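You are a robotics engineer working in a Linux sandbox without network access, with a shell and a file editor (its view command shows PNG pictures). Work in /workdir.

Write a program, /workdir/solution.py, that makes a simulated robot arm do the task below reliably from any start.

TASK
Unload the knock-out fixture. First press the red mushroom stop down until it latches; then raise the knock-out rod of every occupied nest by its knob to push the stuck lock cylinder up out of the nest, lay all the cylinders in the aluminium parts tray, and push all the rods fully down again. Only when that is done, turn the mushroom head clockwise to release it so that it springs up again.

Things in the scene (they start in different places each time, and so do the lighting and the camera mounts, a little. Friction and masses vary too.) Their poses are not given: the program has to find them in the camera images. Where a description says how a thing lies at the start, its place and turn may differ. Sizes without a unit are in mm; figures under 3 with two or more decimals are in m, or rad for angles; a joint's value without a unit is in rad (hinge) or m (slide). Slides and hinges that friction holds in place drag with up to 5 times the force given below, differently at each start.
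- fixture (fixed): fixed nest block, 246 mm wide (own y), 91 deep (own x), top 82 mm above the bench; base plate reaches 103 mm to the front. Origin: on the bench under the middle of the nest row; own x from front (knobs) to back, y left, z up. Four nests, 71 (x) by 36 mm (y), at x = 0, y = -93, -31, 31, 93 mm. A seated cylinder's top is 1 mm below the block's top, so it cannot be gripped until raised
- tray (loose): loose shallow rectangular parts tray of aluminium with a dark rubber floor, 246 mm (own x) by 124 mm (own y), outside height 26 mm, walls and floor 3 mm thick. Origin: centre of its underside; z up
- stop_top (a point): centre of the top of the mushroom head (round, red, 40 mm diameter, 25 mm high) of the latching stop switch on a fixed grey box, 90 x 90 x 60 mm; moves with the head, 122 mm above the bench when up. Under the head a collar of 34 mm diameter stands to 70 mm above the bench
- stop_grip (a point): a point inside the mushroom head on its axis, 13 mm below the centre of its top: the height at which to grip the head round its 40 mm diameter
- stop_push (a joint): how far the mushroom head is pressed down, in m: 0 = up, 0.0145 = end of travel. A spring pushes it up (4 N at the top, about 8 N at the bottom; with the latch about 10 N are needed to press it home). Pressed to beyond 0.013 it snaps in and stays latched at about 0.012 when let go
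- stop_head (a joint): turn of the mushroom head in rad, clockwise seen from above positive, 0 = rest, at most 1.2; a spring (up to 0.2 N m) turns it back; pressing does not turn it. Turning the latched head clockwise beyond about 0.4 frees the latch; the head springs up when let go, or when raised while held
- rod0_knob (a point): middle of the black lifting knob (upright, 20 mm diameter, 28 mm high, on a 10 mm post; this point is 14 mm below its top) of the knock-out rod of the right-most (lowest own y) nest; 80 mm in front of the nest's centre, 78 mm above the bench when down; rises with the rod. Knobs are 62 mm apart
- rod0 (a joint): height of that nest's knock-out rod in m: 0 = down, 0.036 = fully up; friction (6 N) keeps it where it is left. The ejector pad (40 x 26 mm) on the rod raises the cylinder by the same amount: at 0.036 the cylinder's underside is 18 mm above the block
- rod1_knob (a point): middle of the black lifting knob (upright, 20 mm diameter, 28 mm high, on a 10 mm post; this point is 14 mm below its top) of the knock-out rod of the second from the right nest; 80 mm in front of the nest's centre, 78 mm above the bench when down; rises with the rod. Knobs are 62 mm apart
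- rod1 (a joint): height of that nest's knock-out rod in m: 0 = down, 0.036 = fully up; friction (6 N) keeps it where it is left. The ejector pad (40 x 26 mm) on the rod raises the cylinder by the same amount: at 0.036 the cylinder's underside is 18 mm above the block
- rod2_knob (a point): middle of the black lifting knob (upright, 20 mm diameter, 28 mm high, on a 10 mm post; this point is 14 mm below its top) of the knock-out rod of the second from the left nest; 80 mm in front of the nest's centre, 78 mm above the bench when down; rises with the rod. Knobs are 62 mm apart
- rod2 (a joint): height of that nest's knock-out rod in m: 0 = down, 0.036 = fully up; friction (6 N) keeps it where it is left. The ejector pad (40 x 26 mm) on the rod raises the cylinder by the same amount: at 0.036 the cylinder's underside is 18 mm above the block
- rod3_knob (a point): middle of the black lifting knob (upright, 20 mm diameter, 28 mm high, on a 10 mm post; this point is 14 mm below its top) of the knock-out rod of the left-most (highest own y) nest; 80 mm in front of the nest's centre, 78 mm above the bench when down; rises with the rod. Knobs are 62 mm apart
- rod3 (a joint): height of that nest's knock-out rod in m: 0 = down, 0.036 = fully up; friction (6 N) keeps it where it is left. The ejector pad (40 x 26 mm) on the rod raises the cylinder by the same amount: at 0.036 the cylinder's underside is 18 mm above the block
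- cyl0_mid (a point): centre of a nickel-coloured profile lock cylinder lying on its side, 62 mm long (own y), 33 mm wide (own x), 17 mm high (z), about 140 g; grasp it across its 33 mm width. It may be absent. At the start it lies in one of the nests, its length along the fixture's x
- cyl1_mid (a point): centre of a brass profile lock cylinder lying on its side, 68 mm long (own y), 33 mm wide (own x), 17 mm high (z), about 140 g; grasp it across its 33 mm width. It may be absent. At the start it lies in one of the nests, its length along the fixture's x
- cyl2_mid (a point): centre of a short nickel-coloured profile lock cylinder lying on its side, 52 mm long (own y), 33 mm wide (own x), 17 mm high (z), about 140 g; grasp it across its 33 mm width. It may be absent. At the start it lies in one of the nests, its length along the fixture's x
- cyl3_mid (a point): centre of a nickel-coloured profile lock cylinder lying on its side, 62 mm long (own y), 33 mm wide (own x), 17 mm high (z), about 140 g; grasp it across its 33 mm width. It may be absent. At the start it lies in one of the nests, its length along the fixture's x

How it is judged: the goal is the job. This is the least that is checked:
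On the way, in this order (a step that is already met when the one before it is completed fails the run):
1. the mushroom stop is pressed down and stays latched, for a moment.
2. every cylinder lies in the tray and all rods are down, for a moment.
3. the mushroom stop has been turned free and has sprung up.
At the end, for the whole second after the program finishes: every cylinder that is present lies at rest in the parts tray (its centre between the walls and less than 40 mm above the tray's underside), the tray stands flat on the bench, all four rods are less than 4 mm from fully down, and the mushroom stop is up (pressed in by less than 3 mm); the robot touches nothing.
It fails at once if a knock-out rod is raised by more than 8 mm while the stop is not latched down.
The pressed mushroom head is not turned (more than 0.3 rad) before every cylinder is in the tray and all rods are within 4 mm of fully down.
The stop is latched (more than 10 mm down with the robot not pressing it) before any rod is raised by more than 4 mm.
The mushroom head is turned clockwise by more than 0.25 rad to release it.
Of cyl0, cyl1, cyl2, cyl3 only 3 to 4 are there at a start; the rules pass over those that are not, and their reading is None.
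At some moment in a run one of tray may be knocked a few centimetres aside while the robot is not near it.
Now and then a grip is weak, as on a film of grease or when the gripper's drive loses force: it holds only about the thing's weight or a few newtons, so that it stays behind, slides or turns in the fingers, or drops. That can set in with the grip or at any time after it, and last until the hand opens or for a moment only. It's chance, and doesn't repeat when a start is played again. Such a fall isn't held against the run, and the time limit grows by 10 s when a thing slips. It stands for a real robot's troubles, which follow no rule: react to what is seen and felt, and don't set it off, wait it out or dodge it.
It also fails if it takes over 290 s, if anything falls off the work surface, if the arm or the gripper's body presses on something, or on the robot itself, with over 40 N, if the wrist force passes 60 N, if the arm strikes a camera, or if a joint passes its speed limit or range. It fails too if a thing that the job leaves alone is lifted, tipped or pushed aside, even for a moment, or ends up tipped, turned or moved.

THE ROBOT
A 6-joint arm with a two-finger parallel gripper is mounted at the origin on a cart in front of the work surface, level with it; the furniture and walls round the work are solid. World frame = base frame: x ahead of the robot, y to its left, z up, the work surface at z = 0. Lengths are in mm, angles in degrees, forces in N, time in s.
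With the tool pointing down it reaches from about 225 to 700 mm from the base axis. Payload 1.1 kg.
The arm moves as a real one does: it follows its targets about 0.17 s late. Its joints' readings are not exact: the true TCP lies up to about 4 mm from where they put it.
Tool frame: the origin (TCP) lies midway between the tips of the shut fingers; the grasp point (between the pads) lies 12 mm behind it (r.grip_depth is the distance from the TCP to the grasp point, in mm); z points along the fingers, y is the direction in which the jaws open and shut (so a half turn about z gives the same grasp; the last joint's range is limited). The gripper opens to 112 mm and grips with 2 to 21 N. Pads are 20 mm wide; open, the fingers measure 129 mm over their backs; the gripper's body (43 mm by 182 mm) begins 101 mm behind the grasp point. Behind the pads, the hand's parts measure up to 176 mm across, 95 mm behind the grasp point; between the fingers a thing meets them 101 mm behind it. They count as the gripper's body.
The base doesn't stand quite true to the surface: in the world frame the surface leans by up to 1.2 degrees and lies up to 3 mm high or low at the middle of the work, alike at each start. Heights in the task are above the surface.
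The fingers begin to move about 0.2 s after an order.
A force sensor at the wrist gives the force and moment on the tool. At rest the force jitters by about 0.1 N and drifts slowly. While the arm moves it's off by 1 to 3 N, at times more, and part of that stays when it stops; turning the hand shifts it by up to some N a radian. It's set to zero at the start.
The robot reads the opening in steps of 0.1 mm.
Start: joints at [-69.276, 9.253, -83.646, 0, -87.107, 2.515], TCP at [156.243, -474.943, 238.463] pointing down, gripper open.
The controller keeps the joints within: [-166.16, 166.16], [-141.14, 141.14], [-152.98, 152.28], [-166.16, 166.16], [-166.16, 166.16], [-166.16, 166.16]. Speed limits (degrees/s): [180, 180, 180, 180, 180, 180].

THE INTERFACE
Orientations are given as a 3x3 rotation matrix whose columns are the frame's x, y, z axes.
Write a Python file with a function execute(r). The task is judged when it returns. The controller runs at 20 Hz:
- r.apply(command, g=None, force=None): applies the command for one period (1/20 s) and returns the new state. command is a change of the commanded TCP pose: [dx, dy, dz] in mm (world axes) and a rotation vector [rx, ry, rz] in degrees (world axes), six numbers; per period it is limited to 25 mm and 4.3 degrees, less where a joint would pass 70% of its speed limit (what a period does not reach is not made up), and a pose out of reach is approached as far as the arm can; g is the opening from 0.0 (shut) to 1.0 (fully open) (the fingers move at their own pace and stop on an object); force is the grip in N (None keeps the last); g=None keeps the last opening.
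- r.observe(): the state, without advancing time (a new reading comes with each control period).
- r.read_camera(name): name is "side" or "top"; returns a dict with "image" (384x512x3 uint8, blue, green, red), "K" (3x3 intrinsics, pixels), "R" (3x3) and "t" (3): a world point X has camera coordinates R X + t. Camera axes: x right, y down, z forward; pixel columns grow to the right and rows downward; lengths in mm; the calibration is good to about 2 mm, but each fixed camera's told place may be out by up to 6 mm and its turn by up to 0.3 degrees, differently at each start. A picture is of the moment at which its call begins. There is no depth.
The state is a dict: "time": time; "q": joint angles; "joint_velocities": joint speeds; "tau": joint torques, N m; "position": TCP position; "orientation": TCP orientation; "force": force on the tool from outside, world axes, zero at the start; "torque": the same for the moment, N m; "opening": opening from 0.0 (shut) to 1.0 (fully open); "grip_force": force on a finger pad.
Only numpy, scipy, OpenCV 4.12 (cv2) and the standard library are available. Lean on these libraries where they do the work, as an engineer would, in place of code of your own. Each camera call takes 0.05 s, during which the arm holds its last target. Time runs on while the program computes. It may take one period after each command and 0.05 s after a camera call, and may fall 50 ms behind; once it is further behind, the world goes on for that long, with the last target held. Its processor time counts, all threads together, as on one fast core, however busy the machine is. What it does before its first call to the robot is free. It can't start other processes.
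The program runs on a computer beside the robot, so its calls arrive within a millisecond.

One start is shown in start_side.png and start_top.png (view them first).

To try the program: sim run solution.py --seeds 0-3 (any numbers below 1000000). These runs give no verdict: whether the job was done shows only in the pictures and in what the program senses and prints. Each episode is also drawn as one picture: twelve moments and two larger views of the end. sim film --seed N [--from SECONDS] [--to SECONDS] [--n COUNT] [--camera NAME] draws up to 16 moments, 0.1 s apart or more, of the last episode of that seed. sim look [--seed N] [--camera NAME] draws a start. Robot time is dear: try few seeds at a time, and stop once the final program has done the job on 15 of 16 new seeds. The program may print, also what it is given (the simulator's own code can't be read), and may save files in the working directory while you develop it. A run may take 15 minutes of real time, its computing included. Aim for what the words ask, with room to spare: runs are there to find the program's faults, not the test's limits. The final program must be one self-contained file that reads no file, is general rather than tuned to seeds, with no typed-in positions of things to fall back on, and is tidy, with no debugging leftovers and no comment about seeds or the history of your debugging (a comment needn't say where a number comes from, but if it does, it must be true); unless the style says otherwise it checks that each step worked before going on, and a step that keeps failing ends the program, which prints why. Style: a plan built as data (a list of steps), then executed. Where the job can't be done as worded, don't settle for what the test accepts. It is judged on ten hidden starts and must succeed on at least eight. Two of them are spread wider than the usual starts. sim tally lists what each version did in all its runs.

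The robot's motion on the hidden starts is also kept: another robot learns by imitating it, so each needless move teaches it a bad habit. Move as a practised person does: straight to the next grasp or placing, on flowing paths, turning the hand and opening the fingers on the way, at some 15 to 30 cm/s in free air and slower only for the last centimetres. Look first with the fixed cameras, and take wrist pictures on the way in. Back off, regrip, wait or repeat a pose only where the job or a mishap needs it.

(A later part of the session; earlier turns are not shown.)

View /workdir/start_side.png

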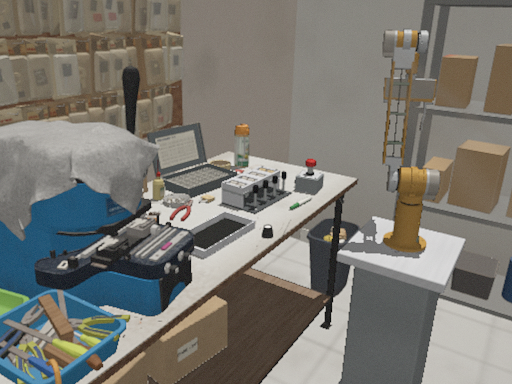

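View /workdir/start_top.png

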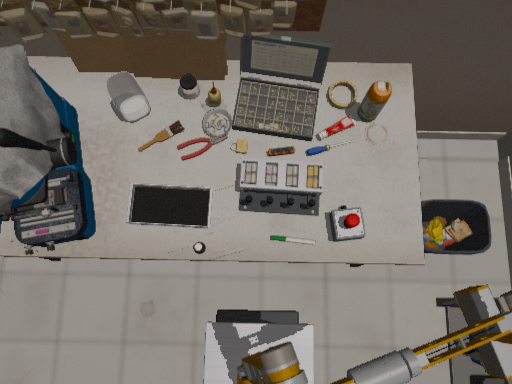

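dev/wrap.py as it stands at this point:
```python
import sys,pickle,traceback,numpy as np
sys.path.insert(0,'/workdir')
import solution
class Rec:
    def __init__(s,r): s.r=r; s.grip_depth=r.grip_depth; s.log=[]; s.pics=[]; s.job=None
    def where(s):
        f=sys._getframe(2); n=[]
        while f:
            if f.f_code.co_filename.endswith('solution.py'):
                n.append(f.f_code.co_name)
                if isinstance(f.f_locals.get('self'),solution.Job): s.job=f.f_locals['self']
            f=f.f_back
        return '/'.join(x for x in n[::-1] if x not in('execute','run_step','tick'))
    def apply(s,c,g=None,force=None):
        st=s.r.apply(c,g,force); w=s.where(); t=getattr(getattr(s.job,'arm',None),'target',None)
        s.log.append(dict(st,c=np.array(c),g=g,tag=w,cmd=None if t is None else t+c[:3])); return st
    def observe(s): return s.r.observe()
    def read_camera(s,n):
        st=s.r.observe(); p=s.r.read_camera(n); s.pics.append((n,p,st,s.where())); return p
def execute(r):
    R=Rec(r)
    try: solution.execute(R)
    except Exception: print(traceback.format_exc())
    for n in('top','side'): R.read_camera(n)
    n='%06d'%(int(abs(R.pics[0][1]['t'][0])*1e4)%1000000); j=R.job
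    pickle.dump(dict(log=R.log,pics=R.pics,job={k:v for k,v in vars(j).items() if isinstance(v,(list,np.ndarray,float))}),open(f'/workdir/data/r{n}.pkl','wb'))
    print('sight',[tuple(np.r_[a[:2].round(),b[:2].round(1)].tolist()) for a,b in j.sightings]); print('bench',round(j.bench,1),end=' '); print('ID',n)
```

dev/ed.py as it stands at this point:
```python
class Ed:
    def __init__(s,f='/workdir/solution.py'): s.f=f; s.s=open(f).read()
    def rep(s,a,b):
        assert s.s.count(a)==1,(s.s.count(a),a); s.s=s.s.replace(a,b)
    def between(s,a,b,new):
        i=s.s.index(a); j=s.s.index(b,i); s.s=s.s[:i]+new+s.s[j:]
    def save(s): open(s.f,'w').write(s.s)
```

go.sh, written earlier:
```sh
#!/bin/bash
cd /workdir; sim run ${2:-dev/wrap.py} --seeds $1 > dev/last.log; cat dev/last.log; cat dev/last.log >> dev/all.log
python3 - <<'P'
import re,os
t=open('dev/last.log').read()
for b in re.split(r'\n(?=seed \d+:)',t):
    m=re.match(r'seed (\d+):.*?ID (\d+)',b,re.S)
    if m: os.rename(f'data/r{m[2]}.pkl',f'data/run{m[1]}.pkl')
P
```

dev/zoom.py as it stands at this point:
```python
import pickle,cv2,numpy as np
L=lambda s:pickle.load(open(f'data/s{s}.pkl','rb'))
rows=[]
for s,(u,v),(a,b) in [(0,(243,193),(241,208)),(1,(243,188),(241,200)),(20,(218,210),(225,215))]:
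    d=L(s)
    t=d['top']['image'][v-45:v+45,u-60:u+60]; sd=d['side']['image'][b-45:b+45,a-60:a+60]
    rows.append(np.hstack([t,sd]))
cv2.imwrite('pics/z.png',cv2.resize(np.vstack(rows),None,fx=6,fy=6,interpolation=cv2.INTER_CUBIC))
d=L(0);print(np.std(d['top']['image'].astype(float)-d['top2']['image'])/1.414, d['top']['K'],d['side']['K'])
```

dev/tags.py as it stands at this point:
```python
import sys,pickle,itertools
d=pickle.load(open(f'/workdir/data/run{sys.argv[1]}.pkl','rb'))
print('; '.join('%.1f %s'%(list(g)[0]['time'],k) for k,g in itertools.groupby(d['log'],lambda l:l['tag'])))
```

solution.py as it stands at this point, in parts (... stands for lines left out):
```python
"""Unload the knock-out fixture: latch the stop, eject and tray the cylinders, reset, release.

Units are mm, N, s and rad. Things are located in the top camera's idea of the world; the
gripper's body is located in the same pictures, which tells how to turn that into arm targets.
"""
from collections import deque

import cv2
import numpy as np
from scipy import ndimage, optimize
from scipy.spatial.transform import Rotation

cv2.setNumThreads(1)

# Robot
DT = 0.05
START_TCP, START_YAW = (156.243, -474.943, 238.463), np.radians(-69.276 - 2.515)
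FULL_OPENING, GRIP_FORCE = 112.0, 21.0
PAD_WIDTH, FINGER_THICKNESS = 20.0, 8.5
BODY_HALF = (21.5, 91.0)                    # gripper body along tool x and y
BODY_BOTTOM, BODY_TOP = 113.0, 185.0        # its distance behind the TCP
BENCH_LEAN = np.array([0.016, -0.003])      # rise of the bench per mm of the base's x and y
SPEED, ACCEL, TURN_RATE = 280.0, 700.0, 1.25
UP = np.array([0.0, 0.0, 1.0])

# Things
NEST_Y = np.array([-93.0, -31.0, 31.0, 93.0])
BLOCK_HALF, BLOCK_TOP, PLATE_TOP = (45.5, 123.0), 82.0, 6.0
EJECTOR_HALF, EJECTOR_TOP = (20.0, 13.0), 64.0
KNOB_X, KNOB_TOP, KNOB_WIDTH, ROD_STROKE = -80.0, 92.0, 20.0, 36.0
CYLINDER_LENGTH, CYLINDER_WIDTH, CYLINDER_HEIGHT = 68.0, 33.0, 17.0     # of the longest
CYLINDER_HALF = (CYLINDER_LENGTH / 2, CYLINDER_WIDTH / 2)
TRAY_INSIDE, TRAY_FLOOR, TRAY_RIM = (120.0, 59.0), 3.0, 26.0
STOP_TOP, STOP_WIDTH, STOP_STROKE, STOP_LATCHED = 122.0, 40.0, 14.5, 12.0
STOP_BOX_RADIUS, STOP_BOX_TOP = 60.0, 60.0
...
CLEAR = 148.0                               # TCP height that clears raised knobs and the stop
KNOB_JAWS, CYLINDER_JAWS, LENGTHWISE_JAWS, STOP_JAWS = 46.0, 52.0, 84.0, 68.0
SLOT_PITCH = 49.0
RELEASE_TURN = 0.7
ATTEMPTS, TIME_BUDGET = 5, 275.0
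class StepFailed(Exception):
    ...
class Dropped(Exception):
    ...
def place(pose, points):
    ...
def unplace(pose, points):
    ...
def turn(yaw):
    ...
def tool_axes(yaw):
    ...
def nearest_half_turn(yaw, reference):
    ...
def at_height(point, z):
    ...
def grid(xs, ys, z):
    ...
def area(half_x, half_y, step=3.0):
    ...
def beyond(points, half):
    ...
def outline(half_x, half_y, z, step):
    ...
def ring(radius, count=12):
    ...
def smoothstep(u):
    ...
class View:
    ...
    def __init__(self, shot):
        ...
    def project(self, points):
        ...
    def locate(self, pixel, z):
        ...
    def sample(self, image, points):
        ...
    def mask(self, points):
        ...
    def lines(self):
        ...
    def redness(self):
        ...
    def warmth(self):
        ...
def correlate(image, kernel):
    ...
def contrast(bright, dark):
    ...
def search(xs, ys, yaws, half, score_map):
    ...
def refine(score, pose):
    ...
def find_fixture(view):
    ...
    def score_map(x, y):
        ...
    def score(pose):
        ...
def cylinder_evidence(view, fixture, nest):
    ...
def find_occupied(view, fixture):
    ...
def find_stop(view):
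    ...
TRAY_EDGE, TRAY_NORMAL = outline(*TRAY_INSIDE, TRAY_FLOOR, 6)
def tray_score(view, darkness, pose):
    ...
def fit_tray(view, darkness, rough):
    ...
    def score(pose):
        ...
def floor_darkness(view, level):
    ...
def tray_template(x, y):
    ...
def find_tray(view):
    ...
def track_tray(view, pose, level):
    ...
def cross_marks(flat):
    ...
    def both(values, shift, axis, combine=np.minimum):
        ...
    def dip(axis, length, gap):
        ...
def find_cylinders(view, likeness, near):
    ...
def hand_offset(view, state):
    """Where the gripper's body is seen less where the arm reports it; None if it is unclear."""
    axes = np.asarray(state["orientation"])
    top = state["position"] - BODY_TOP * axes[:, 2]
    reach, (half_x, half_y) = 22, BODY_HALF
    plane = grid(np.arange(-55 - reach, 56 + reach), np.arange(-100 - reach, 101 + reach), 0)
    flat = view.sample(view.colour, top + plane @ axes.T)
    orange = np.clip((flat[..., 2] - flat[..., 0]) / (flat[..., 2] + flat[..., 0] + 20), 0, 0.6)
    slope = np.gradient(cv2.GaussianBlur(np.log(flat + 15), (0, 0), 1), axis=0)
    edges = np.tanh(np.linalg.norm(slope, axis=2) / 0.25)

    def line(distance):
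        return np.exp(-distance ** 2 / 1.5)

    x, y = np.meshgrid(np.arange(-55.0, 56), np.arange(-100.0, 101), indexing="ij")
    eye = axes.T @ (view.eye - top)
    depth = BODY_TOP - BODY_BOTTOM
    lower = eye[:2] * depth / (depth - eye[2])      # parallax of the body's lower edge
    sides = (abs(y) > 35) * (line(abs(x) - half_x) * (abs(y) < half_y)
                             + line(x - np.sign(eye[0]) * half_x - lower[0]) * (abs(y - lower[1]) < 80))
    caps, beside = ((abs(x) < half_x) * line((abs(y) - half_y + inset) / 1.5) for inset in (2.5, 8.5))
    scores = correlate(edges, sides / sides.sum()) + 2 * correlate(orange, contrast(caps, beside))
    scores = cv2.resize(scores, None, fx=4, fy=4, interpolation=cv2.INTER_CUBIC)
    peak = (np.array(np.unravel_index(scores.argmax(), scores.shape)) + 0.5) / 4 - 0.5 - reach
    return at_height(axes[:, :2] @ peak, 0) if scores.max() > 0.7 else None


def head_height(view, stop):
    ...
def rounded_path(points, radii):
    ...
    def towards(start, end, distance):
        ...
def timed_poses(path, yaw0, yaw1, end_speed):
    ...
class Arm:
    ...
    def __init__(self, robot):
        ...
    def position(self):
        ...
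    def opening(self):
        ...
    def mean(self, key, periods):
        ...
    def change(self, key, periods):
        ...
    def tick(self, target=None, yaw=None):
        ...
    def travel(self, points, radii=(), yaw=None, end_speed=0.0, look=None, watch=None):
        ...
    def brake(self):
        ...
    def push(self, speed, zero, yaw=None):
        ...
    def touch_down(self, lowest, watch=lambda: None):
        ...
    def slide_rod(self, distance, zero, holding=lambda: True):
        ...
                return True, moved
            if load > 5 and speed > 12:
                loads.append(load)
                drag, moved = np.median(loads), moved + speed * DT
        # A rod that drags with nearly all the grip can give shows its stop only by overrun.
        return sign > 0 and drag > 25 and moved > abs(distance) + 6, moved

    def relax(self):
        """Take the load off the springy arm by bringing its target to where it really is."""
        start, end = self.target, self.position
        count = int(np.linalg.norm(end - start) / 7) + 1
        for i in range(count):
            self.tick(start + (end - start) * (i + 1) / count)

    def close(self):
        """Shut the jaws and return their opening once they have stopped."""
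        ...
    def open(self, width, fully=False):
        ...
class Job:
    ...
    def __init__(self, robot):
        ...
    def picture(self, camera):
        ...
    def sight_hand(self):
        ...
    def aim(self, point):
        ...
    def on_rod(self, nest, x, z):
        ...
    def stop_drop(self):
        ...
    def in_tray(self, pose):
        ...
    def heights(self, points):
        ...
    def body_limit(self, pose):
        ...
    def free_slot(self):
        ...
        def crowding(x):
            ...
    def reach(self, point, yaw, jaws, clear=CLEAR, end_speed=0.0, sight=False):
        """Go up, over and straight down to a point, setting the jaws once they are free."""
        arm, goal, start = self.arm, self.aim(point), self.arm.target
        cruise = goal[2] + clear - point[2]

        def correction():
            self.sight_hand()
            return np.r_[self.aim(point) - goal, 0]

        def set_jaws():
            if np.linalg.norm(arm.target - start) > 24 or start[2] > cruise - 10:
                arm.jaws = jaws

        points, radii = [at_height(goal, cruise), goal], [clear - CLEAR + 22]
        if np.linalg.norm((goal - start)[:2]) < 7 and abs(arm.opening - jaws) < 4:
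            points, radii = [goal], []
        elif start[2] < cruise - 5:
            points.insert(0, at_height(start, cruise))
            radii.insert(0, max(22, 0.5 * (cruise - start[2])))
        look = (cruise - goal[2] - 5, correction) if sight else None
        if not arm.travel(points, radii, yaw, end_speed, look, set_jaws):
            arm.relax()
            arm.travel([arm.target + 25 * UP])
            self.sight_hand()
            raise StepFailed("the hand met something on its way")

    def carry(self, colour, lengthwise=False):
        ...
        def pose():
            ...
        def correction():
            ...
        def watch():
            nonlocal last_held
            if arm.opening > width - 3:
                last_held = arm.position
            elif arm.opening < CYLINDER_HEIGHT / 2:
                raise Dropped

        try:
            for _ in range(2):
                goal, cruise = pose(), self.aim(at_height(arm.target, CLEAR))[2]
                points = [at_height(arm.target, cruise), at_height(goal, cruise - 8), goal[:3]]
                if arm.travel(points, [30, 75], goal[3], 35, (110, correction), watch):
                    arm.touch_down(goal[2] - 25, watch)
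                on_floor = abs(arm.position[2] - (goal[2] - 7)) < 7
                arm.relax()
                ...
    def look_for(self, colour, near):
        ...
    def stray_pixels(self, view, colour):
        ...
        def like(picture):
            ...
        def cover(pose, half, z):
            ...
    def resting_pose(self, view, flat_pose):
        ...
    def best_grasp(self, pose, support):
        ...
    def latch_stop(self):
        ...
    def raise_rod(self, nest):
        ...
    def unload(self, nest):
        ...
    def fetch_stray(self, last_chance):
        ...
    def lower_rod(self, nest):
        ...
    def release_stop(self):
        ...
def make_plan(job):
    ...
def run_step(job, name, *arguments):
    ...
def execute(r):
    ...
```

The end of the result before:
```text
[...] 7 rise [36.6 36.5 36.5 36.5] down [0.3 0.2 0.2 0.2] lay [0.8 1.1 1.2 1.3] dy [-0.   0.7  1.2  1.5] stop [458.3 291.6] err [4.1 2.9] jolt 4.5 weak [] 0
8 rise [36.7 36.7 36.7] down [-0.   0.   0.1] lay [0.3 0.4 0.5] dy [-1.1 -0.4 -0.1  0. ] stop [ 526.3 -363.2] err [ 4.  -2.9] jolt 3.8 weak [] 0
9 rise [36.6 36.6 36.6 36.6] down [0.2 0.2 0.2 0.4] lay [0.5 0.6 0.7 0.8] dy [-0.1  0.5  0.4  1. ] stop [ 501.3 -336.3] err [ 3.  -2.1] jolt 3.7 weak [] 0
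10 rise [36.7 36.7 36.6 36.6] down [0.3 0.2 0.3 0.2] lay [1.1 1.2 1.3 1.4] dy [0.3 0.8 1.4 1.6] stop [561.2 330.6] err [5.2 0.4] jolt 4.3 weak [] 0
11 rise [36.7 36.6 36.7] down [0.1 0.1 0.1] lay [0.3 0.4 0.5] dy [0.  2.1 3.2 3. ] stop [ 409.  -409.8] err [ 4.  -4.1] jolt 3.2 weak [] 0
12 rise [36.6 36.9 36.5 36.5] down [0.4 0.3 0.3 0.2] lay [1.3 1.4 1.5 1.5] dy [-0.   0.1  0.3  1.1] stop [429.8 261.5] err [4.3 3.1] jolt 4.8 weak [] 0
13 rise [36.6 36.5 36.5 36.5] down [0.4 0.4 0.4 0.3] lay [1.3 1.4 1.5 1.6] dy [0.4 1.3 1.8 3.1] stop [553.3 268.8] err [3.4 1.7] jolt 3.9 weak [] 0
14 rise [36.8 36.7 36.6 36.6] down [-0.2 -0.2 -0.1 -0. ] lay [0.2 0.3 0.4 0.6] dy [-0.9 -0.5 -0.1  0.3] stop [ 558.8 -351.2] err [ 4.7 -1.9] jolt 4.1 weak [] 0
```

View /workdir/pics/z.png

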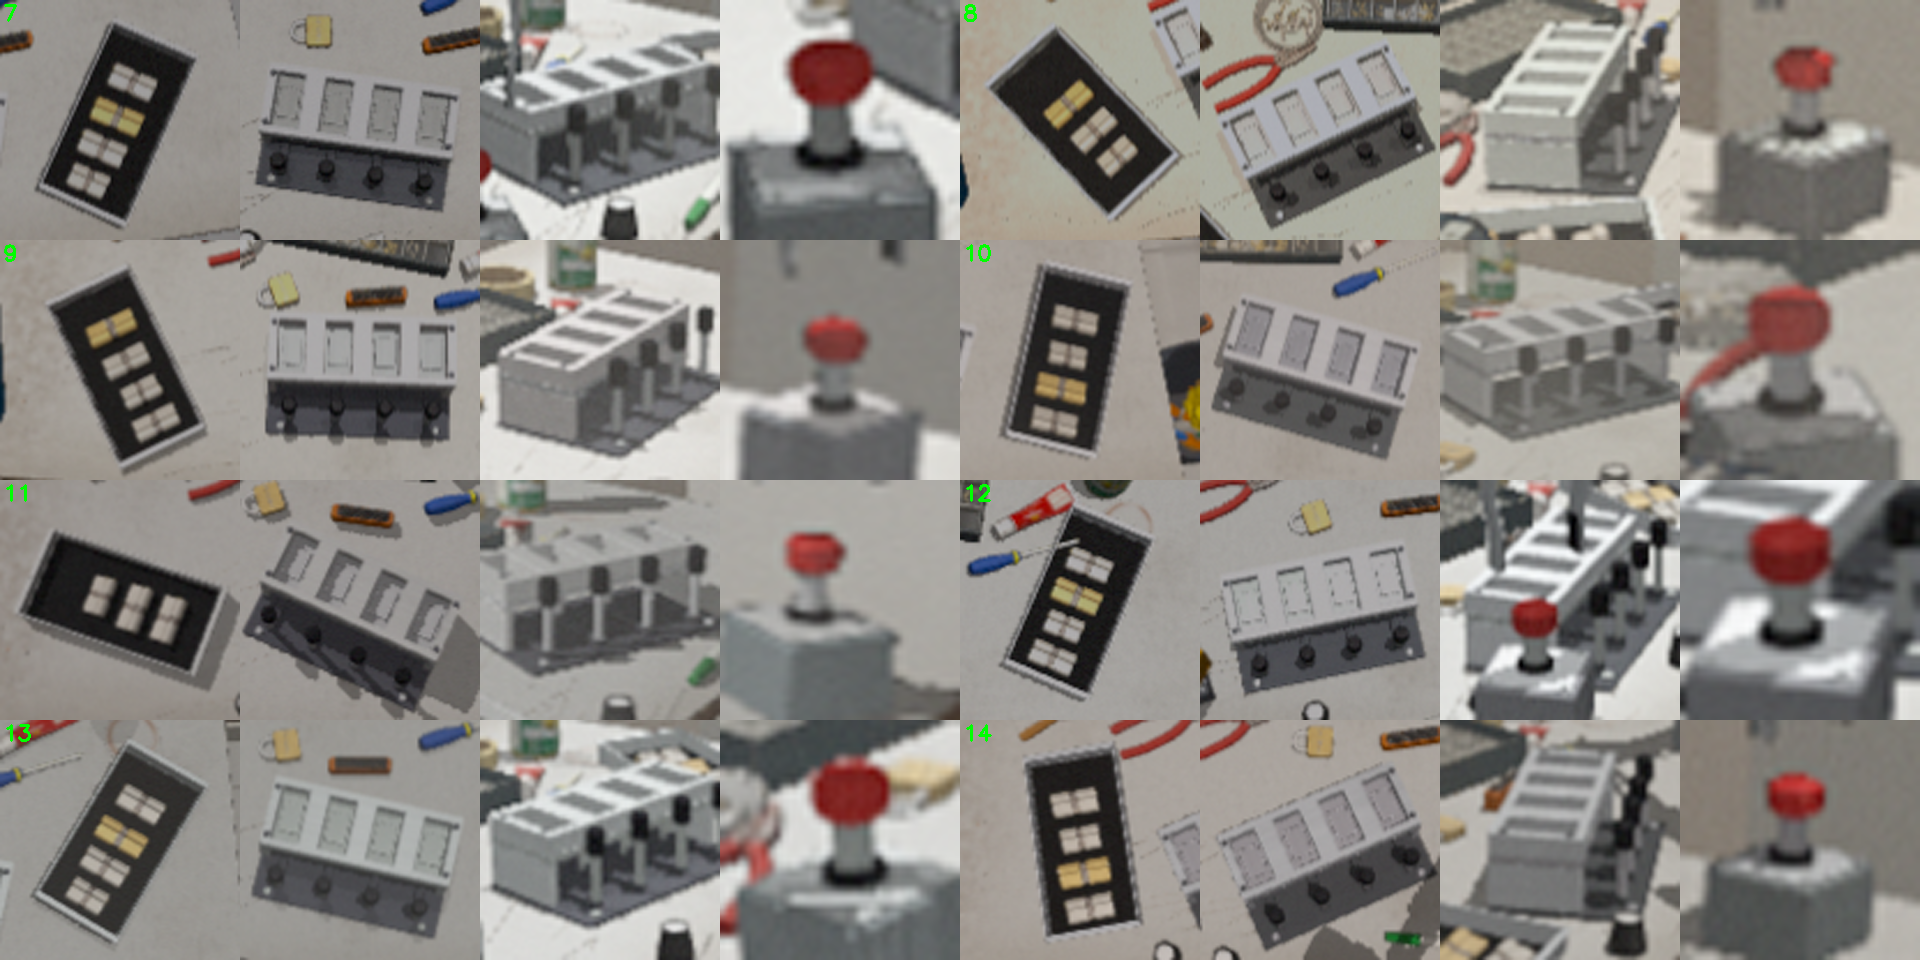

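```bash
cd /workdir; cat > dev/xtest.py <<'E'
import sys; sys.path.insert(0,'/workdir/dev')
import wrap, solution, numpy as np
from solution import *
def probe(self,n):
    arm=self.arm; p=self.on_rod(n,KNOB_X,76)
    self.reach(p,self.fixture[2],46,168,sight=True); arm.close(); self.sight_hand(); a=((arm.position-self.aim(p))@turn(self.fixture[2]))[1]; arm.open(38,True)
    arm.travel([at_height(arm.target,110)]); arm.travel([at_height(arm.target,125)],yaw=self.fixture[2]+np.pi/2); arm.travel([self.aim(p)+8*UP]); w=arm.close()
    print('knob',p[:2].round(),'x err %.1f y err %.1f'%(((arm.position-self.aim(p))@turn(self.fixture[2]))[0],a),round(w,1)); arm.open(38,True)
solution.Job.probe=probe
solution.make_plan=lambda j:[('probe',0)]
execute=wrap.execute
E
dev/go.sh 15-18 dev/xtest.py | grep knob
cat > dev/cal.py <<'E'
import sys,pickle,itertools; sys.path.insert(0,'/workdir')
import solution; from solution import *
np.set_printoptions(precision=2,suppress=True,linewidth=220)
D=[pickle.load(open(f'data/run{s}.pkl','rb')) for s in range(7,15)]
rs=cv2.resize; best=[]
def spy(*a,**k):
    x=rs(*a,**k); best.append(x.max()); return x
cv2.resize=spy
for top,bot in ((180,113),(185,113),(185,107),(189,113),(189,107),(193,113),(193,107),(197,113)):
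    solution.BODY_TOP=top; solution.BODY_BOTTOM=bot; E=[]; best.clear()
    for d in D:
        F=d['job']['fixture']
        for n,p,st,w in d['pics']:
            if w=='raise_rod/sight_hand/picture':
                o=unplace(F,st['position']+hand_offset(View(p),st)); E.append((st['position'][1],(NEST_Y-o[1])[np.abs(NEST_Y-o[1]).argmin()],o[0]+80))
    E=np.array(E); print(top,bot,np.mean(best).round(3),np.min(best).round(2),'slope,mean',np.polyfit(E[:,0]/100,E[:,1],1),'sd',E[:,1].std().round(2),'x',E[:,2].mean().round(2))
E
python3 dev/cal.py
```

```text
    knob [489. -19.] x err 3.7 y err 1.1 18.9
    knob [ 427. -145.] x err 3.2 y err 0.8 18.9
    knob [490. -69.] x err 3.9 y err 0.0 18.9
    knob [472. -82.] x err 3.8 y err 0.0 18.9
Traceback (most recent call last):
  File "/workdir/dev/cal.py", line 15, in <module>
    o=unplace(F,st['position']+hand_offset(View(p),st)); E.append((st['position'][1],(NEST_Y-o[1])[np.abs(NEST_Y-o[1]).argmin()],o[0]+80))
                ~~~~~~~~~~~~~~^~~~~~~~~~~~~~~~~~~~~~~~
TypeError: unsupported operand type(s) for +: 'float' and 'NoneType'
```

```bash
cd /workdir; sed -i 's/o=unplace(F,st\[.position.\]+hand_offset(View(p),st))/h=hand_offset(View(p),st)\n                if h is None: print("none",st["position"],best[-1]); continue\n                o=unplace(F,st["position"]+h)/' dev/cal.py; python3 dev/cal.py; grep sight dev/all.log | tail -12 | cut -c1-260
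```

```text
none [486.74  54.32  66.78] 0.6546878
180 113 1.131 0.65 slope,mean [-0.33 -0.53] sd 1.26 x 0.52
none [486.74  54.32  66.78] 0.6647207
185 113 1.134 0.66 slope,mean [-0.19 -0.73] sd 1.02 x -0.28
none [486.74  54.32  66.78] 0.6481883
185 107 1.12 0.65 slope,mean [-0.19 -0.73] sd 1.02 x -0.13
none [486.74  54.32  66.78] 0.66813225
189 113 1.12 0.67 slope,mean [-0.06 -0.9 ] sd 0.81 x -1.06
none [486.74  54.32  66.78] 0.65093374
189 107 1.105 0.65 slope,mean [-0.06 -0.88] sd 0.81 x -1.31
none [486.74  54.32  66.78] 0.66706383
193 113 1.092 0.67 slope,mean [ 0.07 -1.01] sd 0.65 x -2.09
none [486.74  54.32  66.78] 0.6570859
193 107 1.082 0.66 slope,mean [ 0.07 -1.01] sd 0.65 x -2.25
none [486.74  54.32  66.78] 0.6678579
197 113 1.056 0.67 slope,mean [ 0.21 -1.16] sd 0.56 x -3.1
    sight [(439.0, 241.0, 0.3, 2.7), (485.0, 119.0, 0.4, 2.4), (489.0, 81.0, 0.4, 2.6), (469.0, 22.0, 0.6, 2.3), (450.0, -38.0, 1.0, 1.9), (431.0, -97.0, 1.8, 1.1), (443.0, -227.0, 1.4, 0.5)]
    sight [(480.0, -376.0, 1.3, -2.9), (567.0, -43.0, 0.9, -1.4), (573.0, -5.0, -0.2, -0.5), (551.0, 53.0, -0.3, -0.3), (528.0, 111.0, -0.5, -0.3), (465.0, 276.0, 0.2, 0.4)]
    sight [(455.0, -354.0, 6.8, 2.0), (506.0, -178.0, 7.8, 2.7), (505.0, -140.0, 7.0, 3.9), (503.0, -78.0, 6.0, 4.1), (502.0, -16.0, 5.3, 3.6), (501.0, 46.0, 6.7, 3.9), (440.0, 283.0, 6.8, 4.5)]
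    sight [(538.0, 283.0, 1.5, 3.0), (543.0, 52.0, 0.7, 2.6), (539.0, 10.0, 0.7, 3.4), (515.0, -47.0, 0.5, 3.4), (490.0, -104.0, 0.5, 2.9), (466.0, -161.0, 0.7, 2.6), (460.0, -315.0, 0.2, 2.4)]
    sight [(362.0, -422.0, -5.0, -1.2), (452.0, -87.0, -5.5, -1.5), (456.0, -46.0, -7.5, 0.7), (483.0, 10.0, -7.2, 1.4), (509.0, 67.0, -7.4, 1.0), (496.0, 235.0, -5.7, -0.1)]
    sight [(411.0, 213.0, 1.1, 4.9), (440.0, 137.0, -0.8, 5.3), (455.0, 76.0, -1.2, 4.7), (469.0, 15.0, -1.5, 4.9), (482.0, -46.0, -1.0, 5.3), (553.0, -222.0, -0.5, 3.3)]
    sight [(529.0, 222.0, 4.1, 4.6), (471.0, -6.0, 3.6, 3.6), (456.0, -66.0, 4.3, 3.2), (440.0, -127.0, 3.4, 2.9), (521.0, -249.0, 5.4, 2.5)]
    sight [(514.0, -364.0, 3.5, 7.7), (504.0, -94.0, 0.7, 9.2), (496.0, -57.0, -0.3, 9.4), (471.0, 0.0, -1.8, 8.6), (447.0, 58.0, -2.3, 8.4), (422.0, 115.0, -2.3, 8.4), (438.0, 295.0, -3.6, 9.4)]
    sight [(467.0, -47.0, -0.0, 2.4), (489.0, -22.0, 0.9, 5.1)]
    sight [(403.0, -172.0, -1.9, -3.2), (429.0, -141.0, -2.4, -2.6)]
    sight [(466.0, -96.0, -4.0, 4.5), (494.0, -73.0, -4.5, 4.5)]
    sight [(449.0, -108.0, 1.7, 5.5), (470.0, -88.0, 1.3, 7.1)]
```

```bash
cd /workdir; python3 - <<'E'
import sys; sys.path.insert(0,'dev')
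from ed import Ed
e=Ed()
e.rep('''    return at_height(axes[:, :2] @ peak, 0) if scores.max() > 0.7 else None''','''    bias = SIGHT_BIAS + SIGHT_SCALE * (top - view.eye)
    return at_height(axes[:, :2] @ peak - bias, 0) if scores.max() > 0.55 else None''')
e.rep('''SPEED, ACCEL''','''# Error of a sighting of the body, measured against where knobs and the stop were felt to be
SIGHT_BIAS, SIGHT_SCALE = np.array([1.6, 0.7, 0.0]), 0.008
SPEED, ACCEL''')
e.save()
E
cat > dev/cal2.py <<'E'
import sys,pickle,itertools; sys.path.insert(0,'/workdir')
import solution; from solution import *
np.set_printoptions(precision=2,suppress=True,linewidth=220)
rs=cv2.resize; best=[]
def spy(*a,**k):
    x=rs(*a,**k); best.append(x); return x
cv2.resize=spy; R=[]
for s in sys.argv[1:]:
    d=pickle.load(open(f'data/run{s}.pkl','rb')); O=[]
    for n,p,st,w in d['pics']:
        if 'sight_hand' in w:
            h=hand_offset(View(p),st); x=best[-1]; i,j=np.unravel_index(x.argmax(),x.shape); I,J=np.indices(x.shape)
            O.append([x.max(),x[np.hypot(I-i,J-j)>28].max(),*(h[:2] if h is not None else (np.nan,)*2),s,w,p,st])
    m=np.nanmedian([o[2:4] for o in O],0)
    for o in O: R.append((o[0]-o[1],o[0],np.array(o[2:4])-m,*o[4:]))
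R.sort(key=lambda r:r[0]); ims=[]
for r in R[:8]:
    print(np.round(r[:2],2),r[2],r[3],r[4]); ims.append(rs(cv2.getRectSubPix(r[5]['image'],(110,110),tuple(View(r[5]).project(r[6]['position']+185*UP))),None,fx=4,fy=4))
print('max dev',np.nanmax([np.abs(r[2]) for r in R],0),len(R))
cv2.imwrite('pics/z.png',np.vstack([np.hstack(ims[:4]),np.hstack(ims[4:])]))
E
python3 dev/cal2.py {7..18} 2 5
cat > dev/plot.py <<'E'
import sys,pickle,numpy as np,cv2
d=pickle.load(open(f'/workdir/data/run{sys.argv[1]}.pkl','rb'));L=d['log']
t=np.array([l['time'] for l in L]);P=np.array([l['position'] for l in L]);v=np.r_[0,np.linalg.norm(np.diff(P,axis=0),axis=1)/np.diff(t)]
im=np.full((900,1900,3),255,np.uint8); k=1880/t[-1]
for y0,sc,val,c in((290,.85,v,(0,0,200)),(590,1.1,P[:,2],(200,0,0)),(890,2.4,np.array([l['opening']*112 for l in L]),(0,130,0)),(750,3,np.array([l['force'][2] for l in L]),(0,0,0))):
    cv2.line(im,(0,y0),(1900,y0),(200,200,200)); cv2.polylines(im,[np.c_[t*k,y0-val*sc].astype(np.int32)],False,c,1,cv2.LINE_AA)
for s in(100,200,300): cv2.line(im,(0,int(290-s*.85)),(1900,int(290-s*.85)),(220,220,220))
for s in range(0,int(t[-1]),5): cv2.putText(im,str(s),(int(s*k),305),0,.5,(0,0,0))
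cv2.imwrite('/workdir/pics/z2.png',im)
E
python3 dev/plot.py 8
```

View /workdir/pics/z.png

View /workdir/pics/z2.png

```text
[0.06 0.69] [ -3.77 -17.22] 13 raise_rod/reach/travel/correction/sight_hand/picture
[0.09 0.66] [-0.12 -0.24] 13 raise_rod/sight_hand/picture
[0.11 0.87] [-0.9  -0.51] 5 raise_rod/sight_hand/picture
[0.12 0.9 ] [-0.69  0.59] 11 raise_rod/sight_hand/picture
[0.13 0.84] [-0.31  0.  ] 7 raise_rod/sight_hand/picture
[0.13 0.83] [-0.35 -0.55] 7 raise_rod/reach/travel/correction/sight_hand/picture
[0.13 0.72] [-0.19 -1.58] 10 raise_rod/reach/travel/correction/sight_hand/picture
[0.14 1.04] [ 0.54 -0.28] 12 raise_rod/sight_hand/picture
max dev [ 5.02 17.22] 73
```

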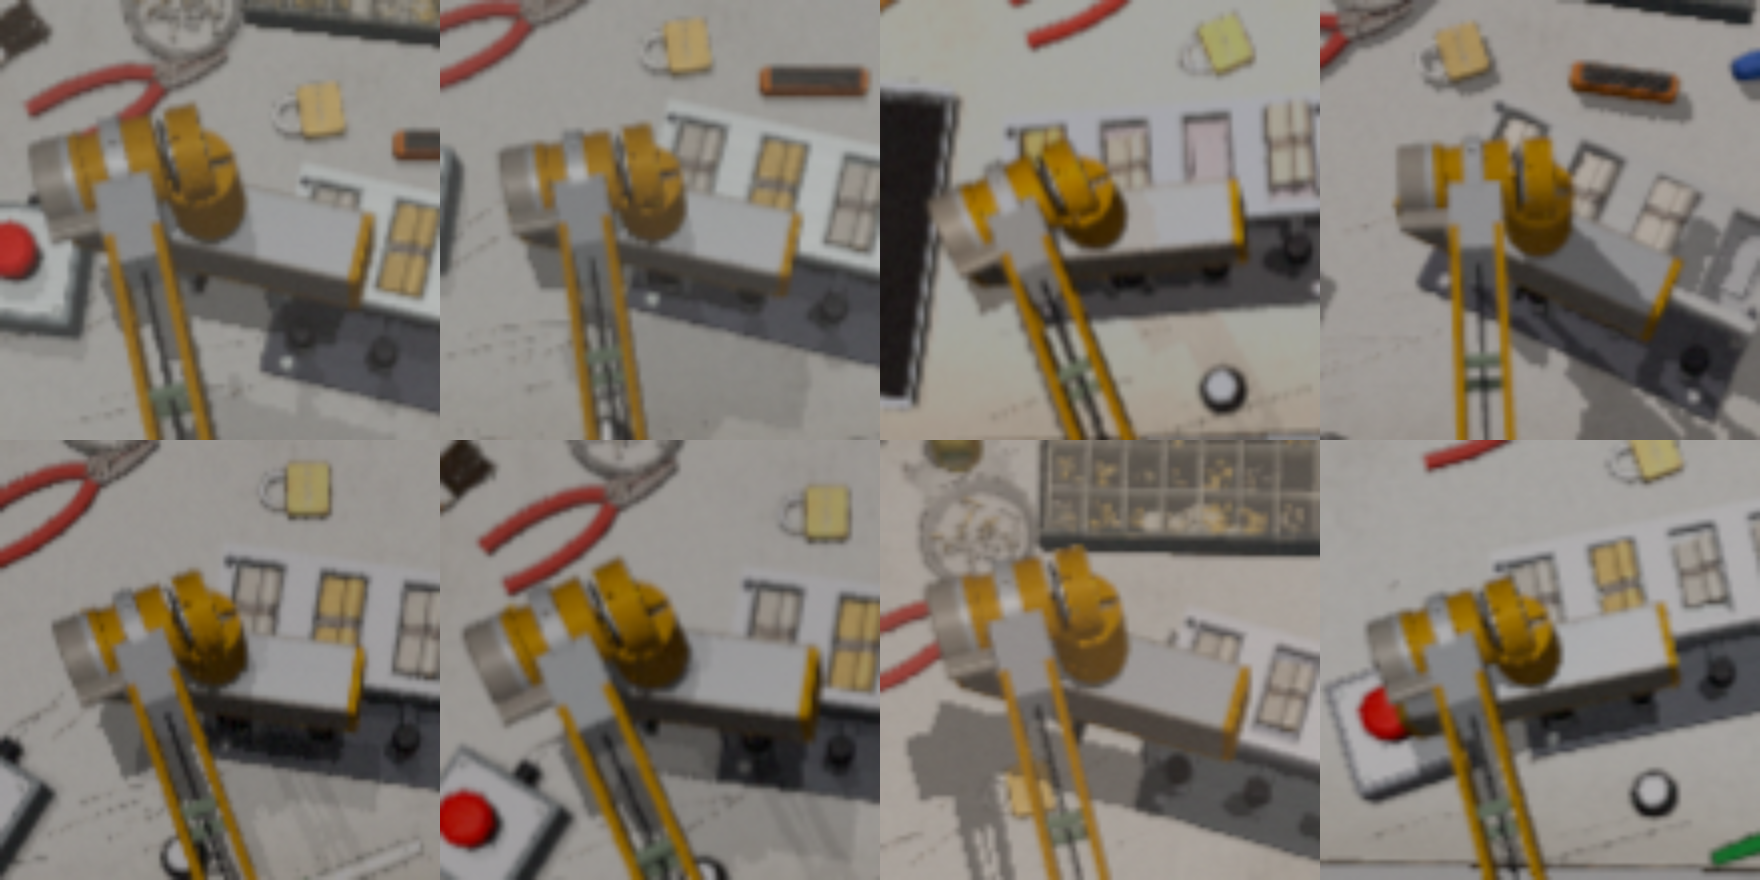

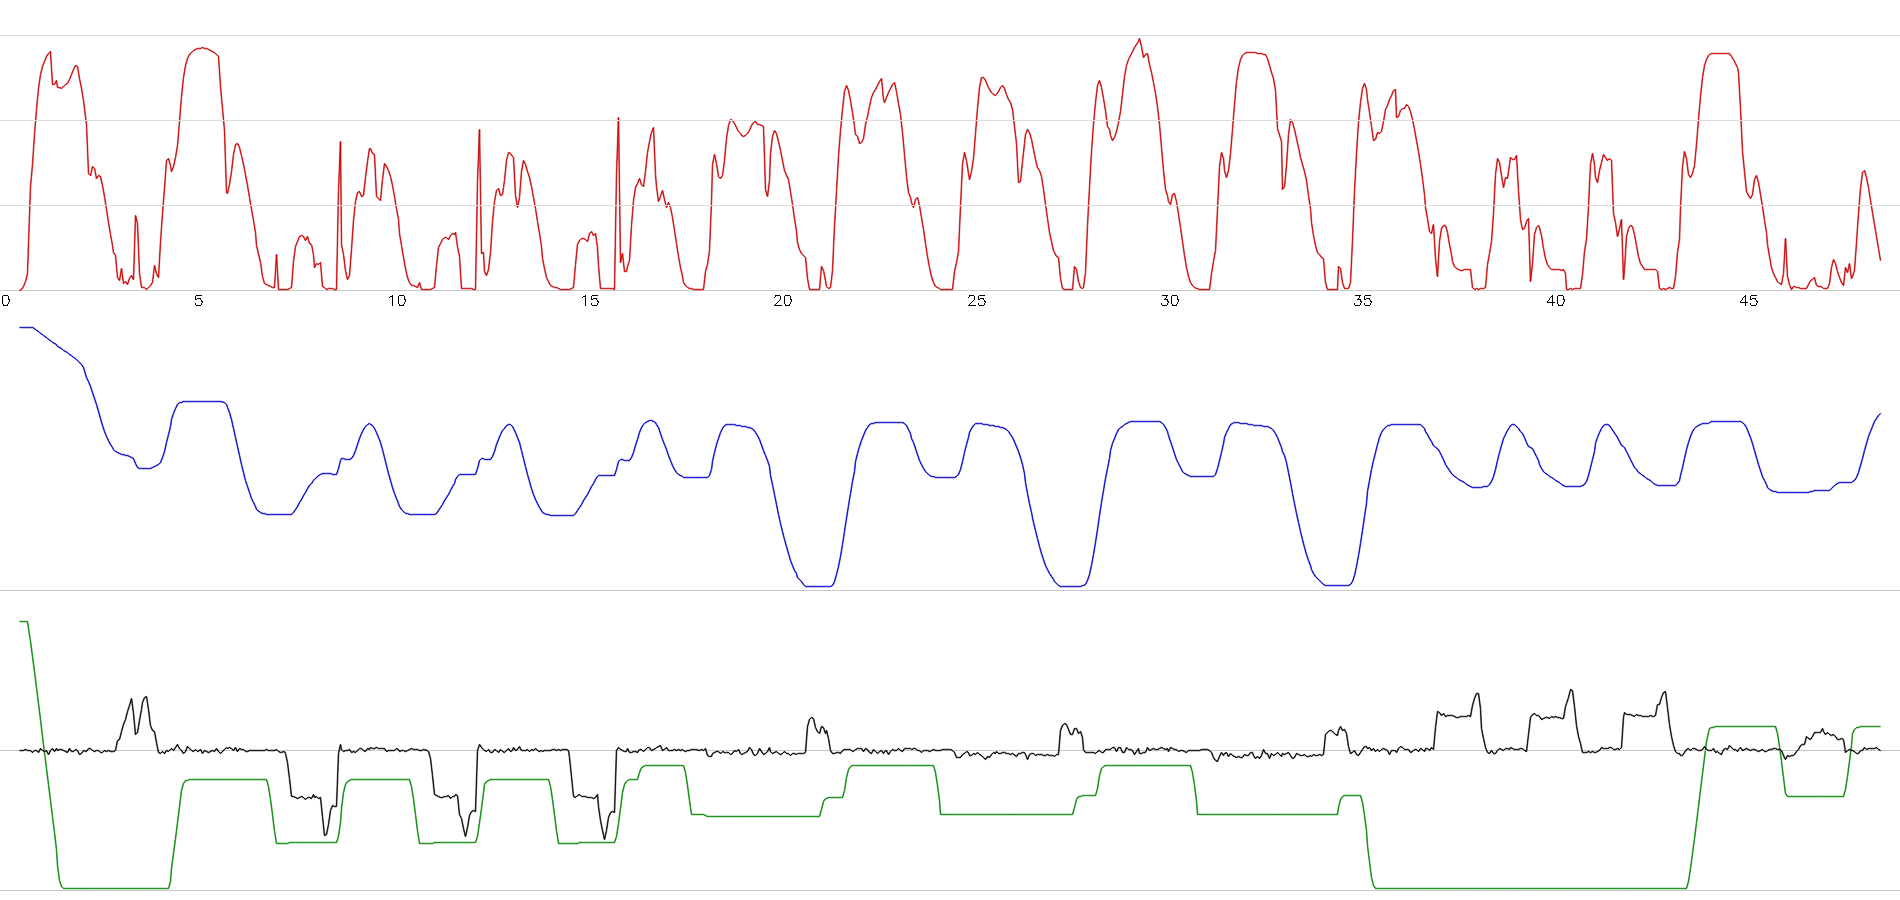

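```bash
cd /workdir; python3 - <<'E'
import sys; sys.path.insert(0,'dev')
from ed import Ed
e=Ed()
e.rep('''BENCH_LEAN = ''','''# Boxes round the wrist and the forearm, from the TCP: outwards, to the left, up
ARM_BOXES = [((-32, 32), (-28, 85), (285, 345)), ((-28, 28), (-28, 28), (185, 285)),
             ((-250, 0), (12, 58), (295, 370))]
BENCH_LEAN = ''')
e.rep('from collections import deque\n','from collections import deque\nfrom itertools import product\n')
e.between('    x, y = np.meshgrid(np.arange(-55.0, 56), np.arange(-100.0','    scores = cv2.resize(scores','''    inner = plane[reach:-reach, reach:-reach]
    x, y = inner[..., 0], inner[..., 1]
    arm_axes = turn(np.radians(state["q"][0]))
    arm = np.any([view.mask(state["position"] + np.array(list(product(*box))) @ arm_axes.T)
                  for box in ARM_BOXES], axis=0)
    visible = view.sample(arm.astype(np.float32), top + inner @ axes.T) < 0.5
    eye = axes.T @ (view.eye - top)
    depth = BODY_TOP - BODY_BOTTOM
    lower = eye[:2] * depth / (depth - eye[2])      # parallax of the body's lower edge
    sides = visible * (line(abs(x) - half_x) * (abs(y) < half_y)
                       + line(x - np.sign(eye[0]) * half_x - lower[0]) * (abs(y - lower[1]) < 80))
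    caps, beside = (visible * (abs(x) < half_x) * line((abs(y) - half_y + inset) / 1.5)
                    for inset in (2.5, 8.5))
    if min(caps.sum(), beside.sum()) < 70:
        return None
    scores = correlate(edges, sides / sides.sum()) + 2 * correlate(orange, contrast(caps, beside))
''')
e.rep('scores.max() > 0.55 else','scores.max() > 0.8 else')
e.rep('''    def relax(self):
        """Take the load off the springy arm by bringing its target to where it really is."""
        start, end = self.target, self.position
        count = int(np.linalg.norm(end - start) / 7) + 1''','''    def relax(self, beyond_by=0.0):
        """Take the load off the springy arm: bring its target to where it really is, or lower."""
        start, end = self.target, self.position - beyond_by * UP
        count = int(np.linalg.norm(end - start) / 9) + 1''')
e.rep('''        arm.relax()
        arm.open(KNOB_JAWS, fully=not topped)''','''        arm.relax(0.4 * (zero - arm.state["force"])[2])     # friction in the joints keeps up a pull
        arm.open(KNOB_JAWS, fully=not topped)''')
e.rep('beyond_by=0.0','lower_by=0.0'); e.rep('beyond_by * UP','lower_by * UP')
e.save()
E
sed -i 's/h=hand_offset(View(p),st); x=best\[-1\]/best.clear(); h=hand_offset(View(p),st)\n            if h is None: print("NONE",s,w,best and best[-1].max()); continue\n            x=best[-1]/' dev/cal2.py
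python3 dev/cal2.py {7..18} 2 5; sed -i 's/in ((180.*:$/in ((185,113),):/' dev/cal.py; python3 dev/cal.py
```

```text
NONE 7 unload/carry/travel/correction/sight_hand/picture []
NONE 12 unload/carry/travel/correction/sight_hand/picture []
NONE 13 unload/carry/travel/correction/sight_hand/picture []
[0.24 1.46] [-0.75  0.11] 11 raise_rod/sight_hand/picture
[0.24 1.51] [-0.27 -0.63] 5 raise_rod/sight_hand/picture
[0.25 1.2 ] [-0.47 -0.05] 13 raise_rod/sight_hand/picture
[0.27 1.1 ] [0.08 0.05] 13 raise_rod/sight_hand/picture
[0.28 1.13] [-0.35  0.43] 13 raise_rod/sight_hand/picture
[0.28 1.46] [-0.86 -0.11] 11 raise_rod/sight_hand/picture
[0.29 1.45] [-0.31  0.43] 11 raise_rod/sight_hand/picture
[0.3  1.59] [-0.51 -1.46] 7 latch_stop/reach/travel/correction/sight_hand/picture
max dev [4.57 4.35] 70
185 113 1.401 1.1 slope,mean [-0.05 -0.08] sd 0.47 x -3.63
```

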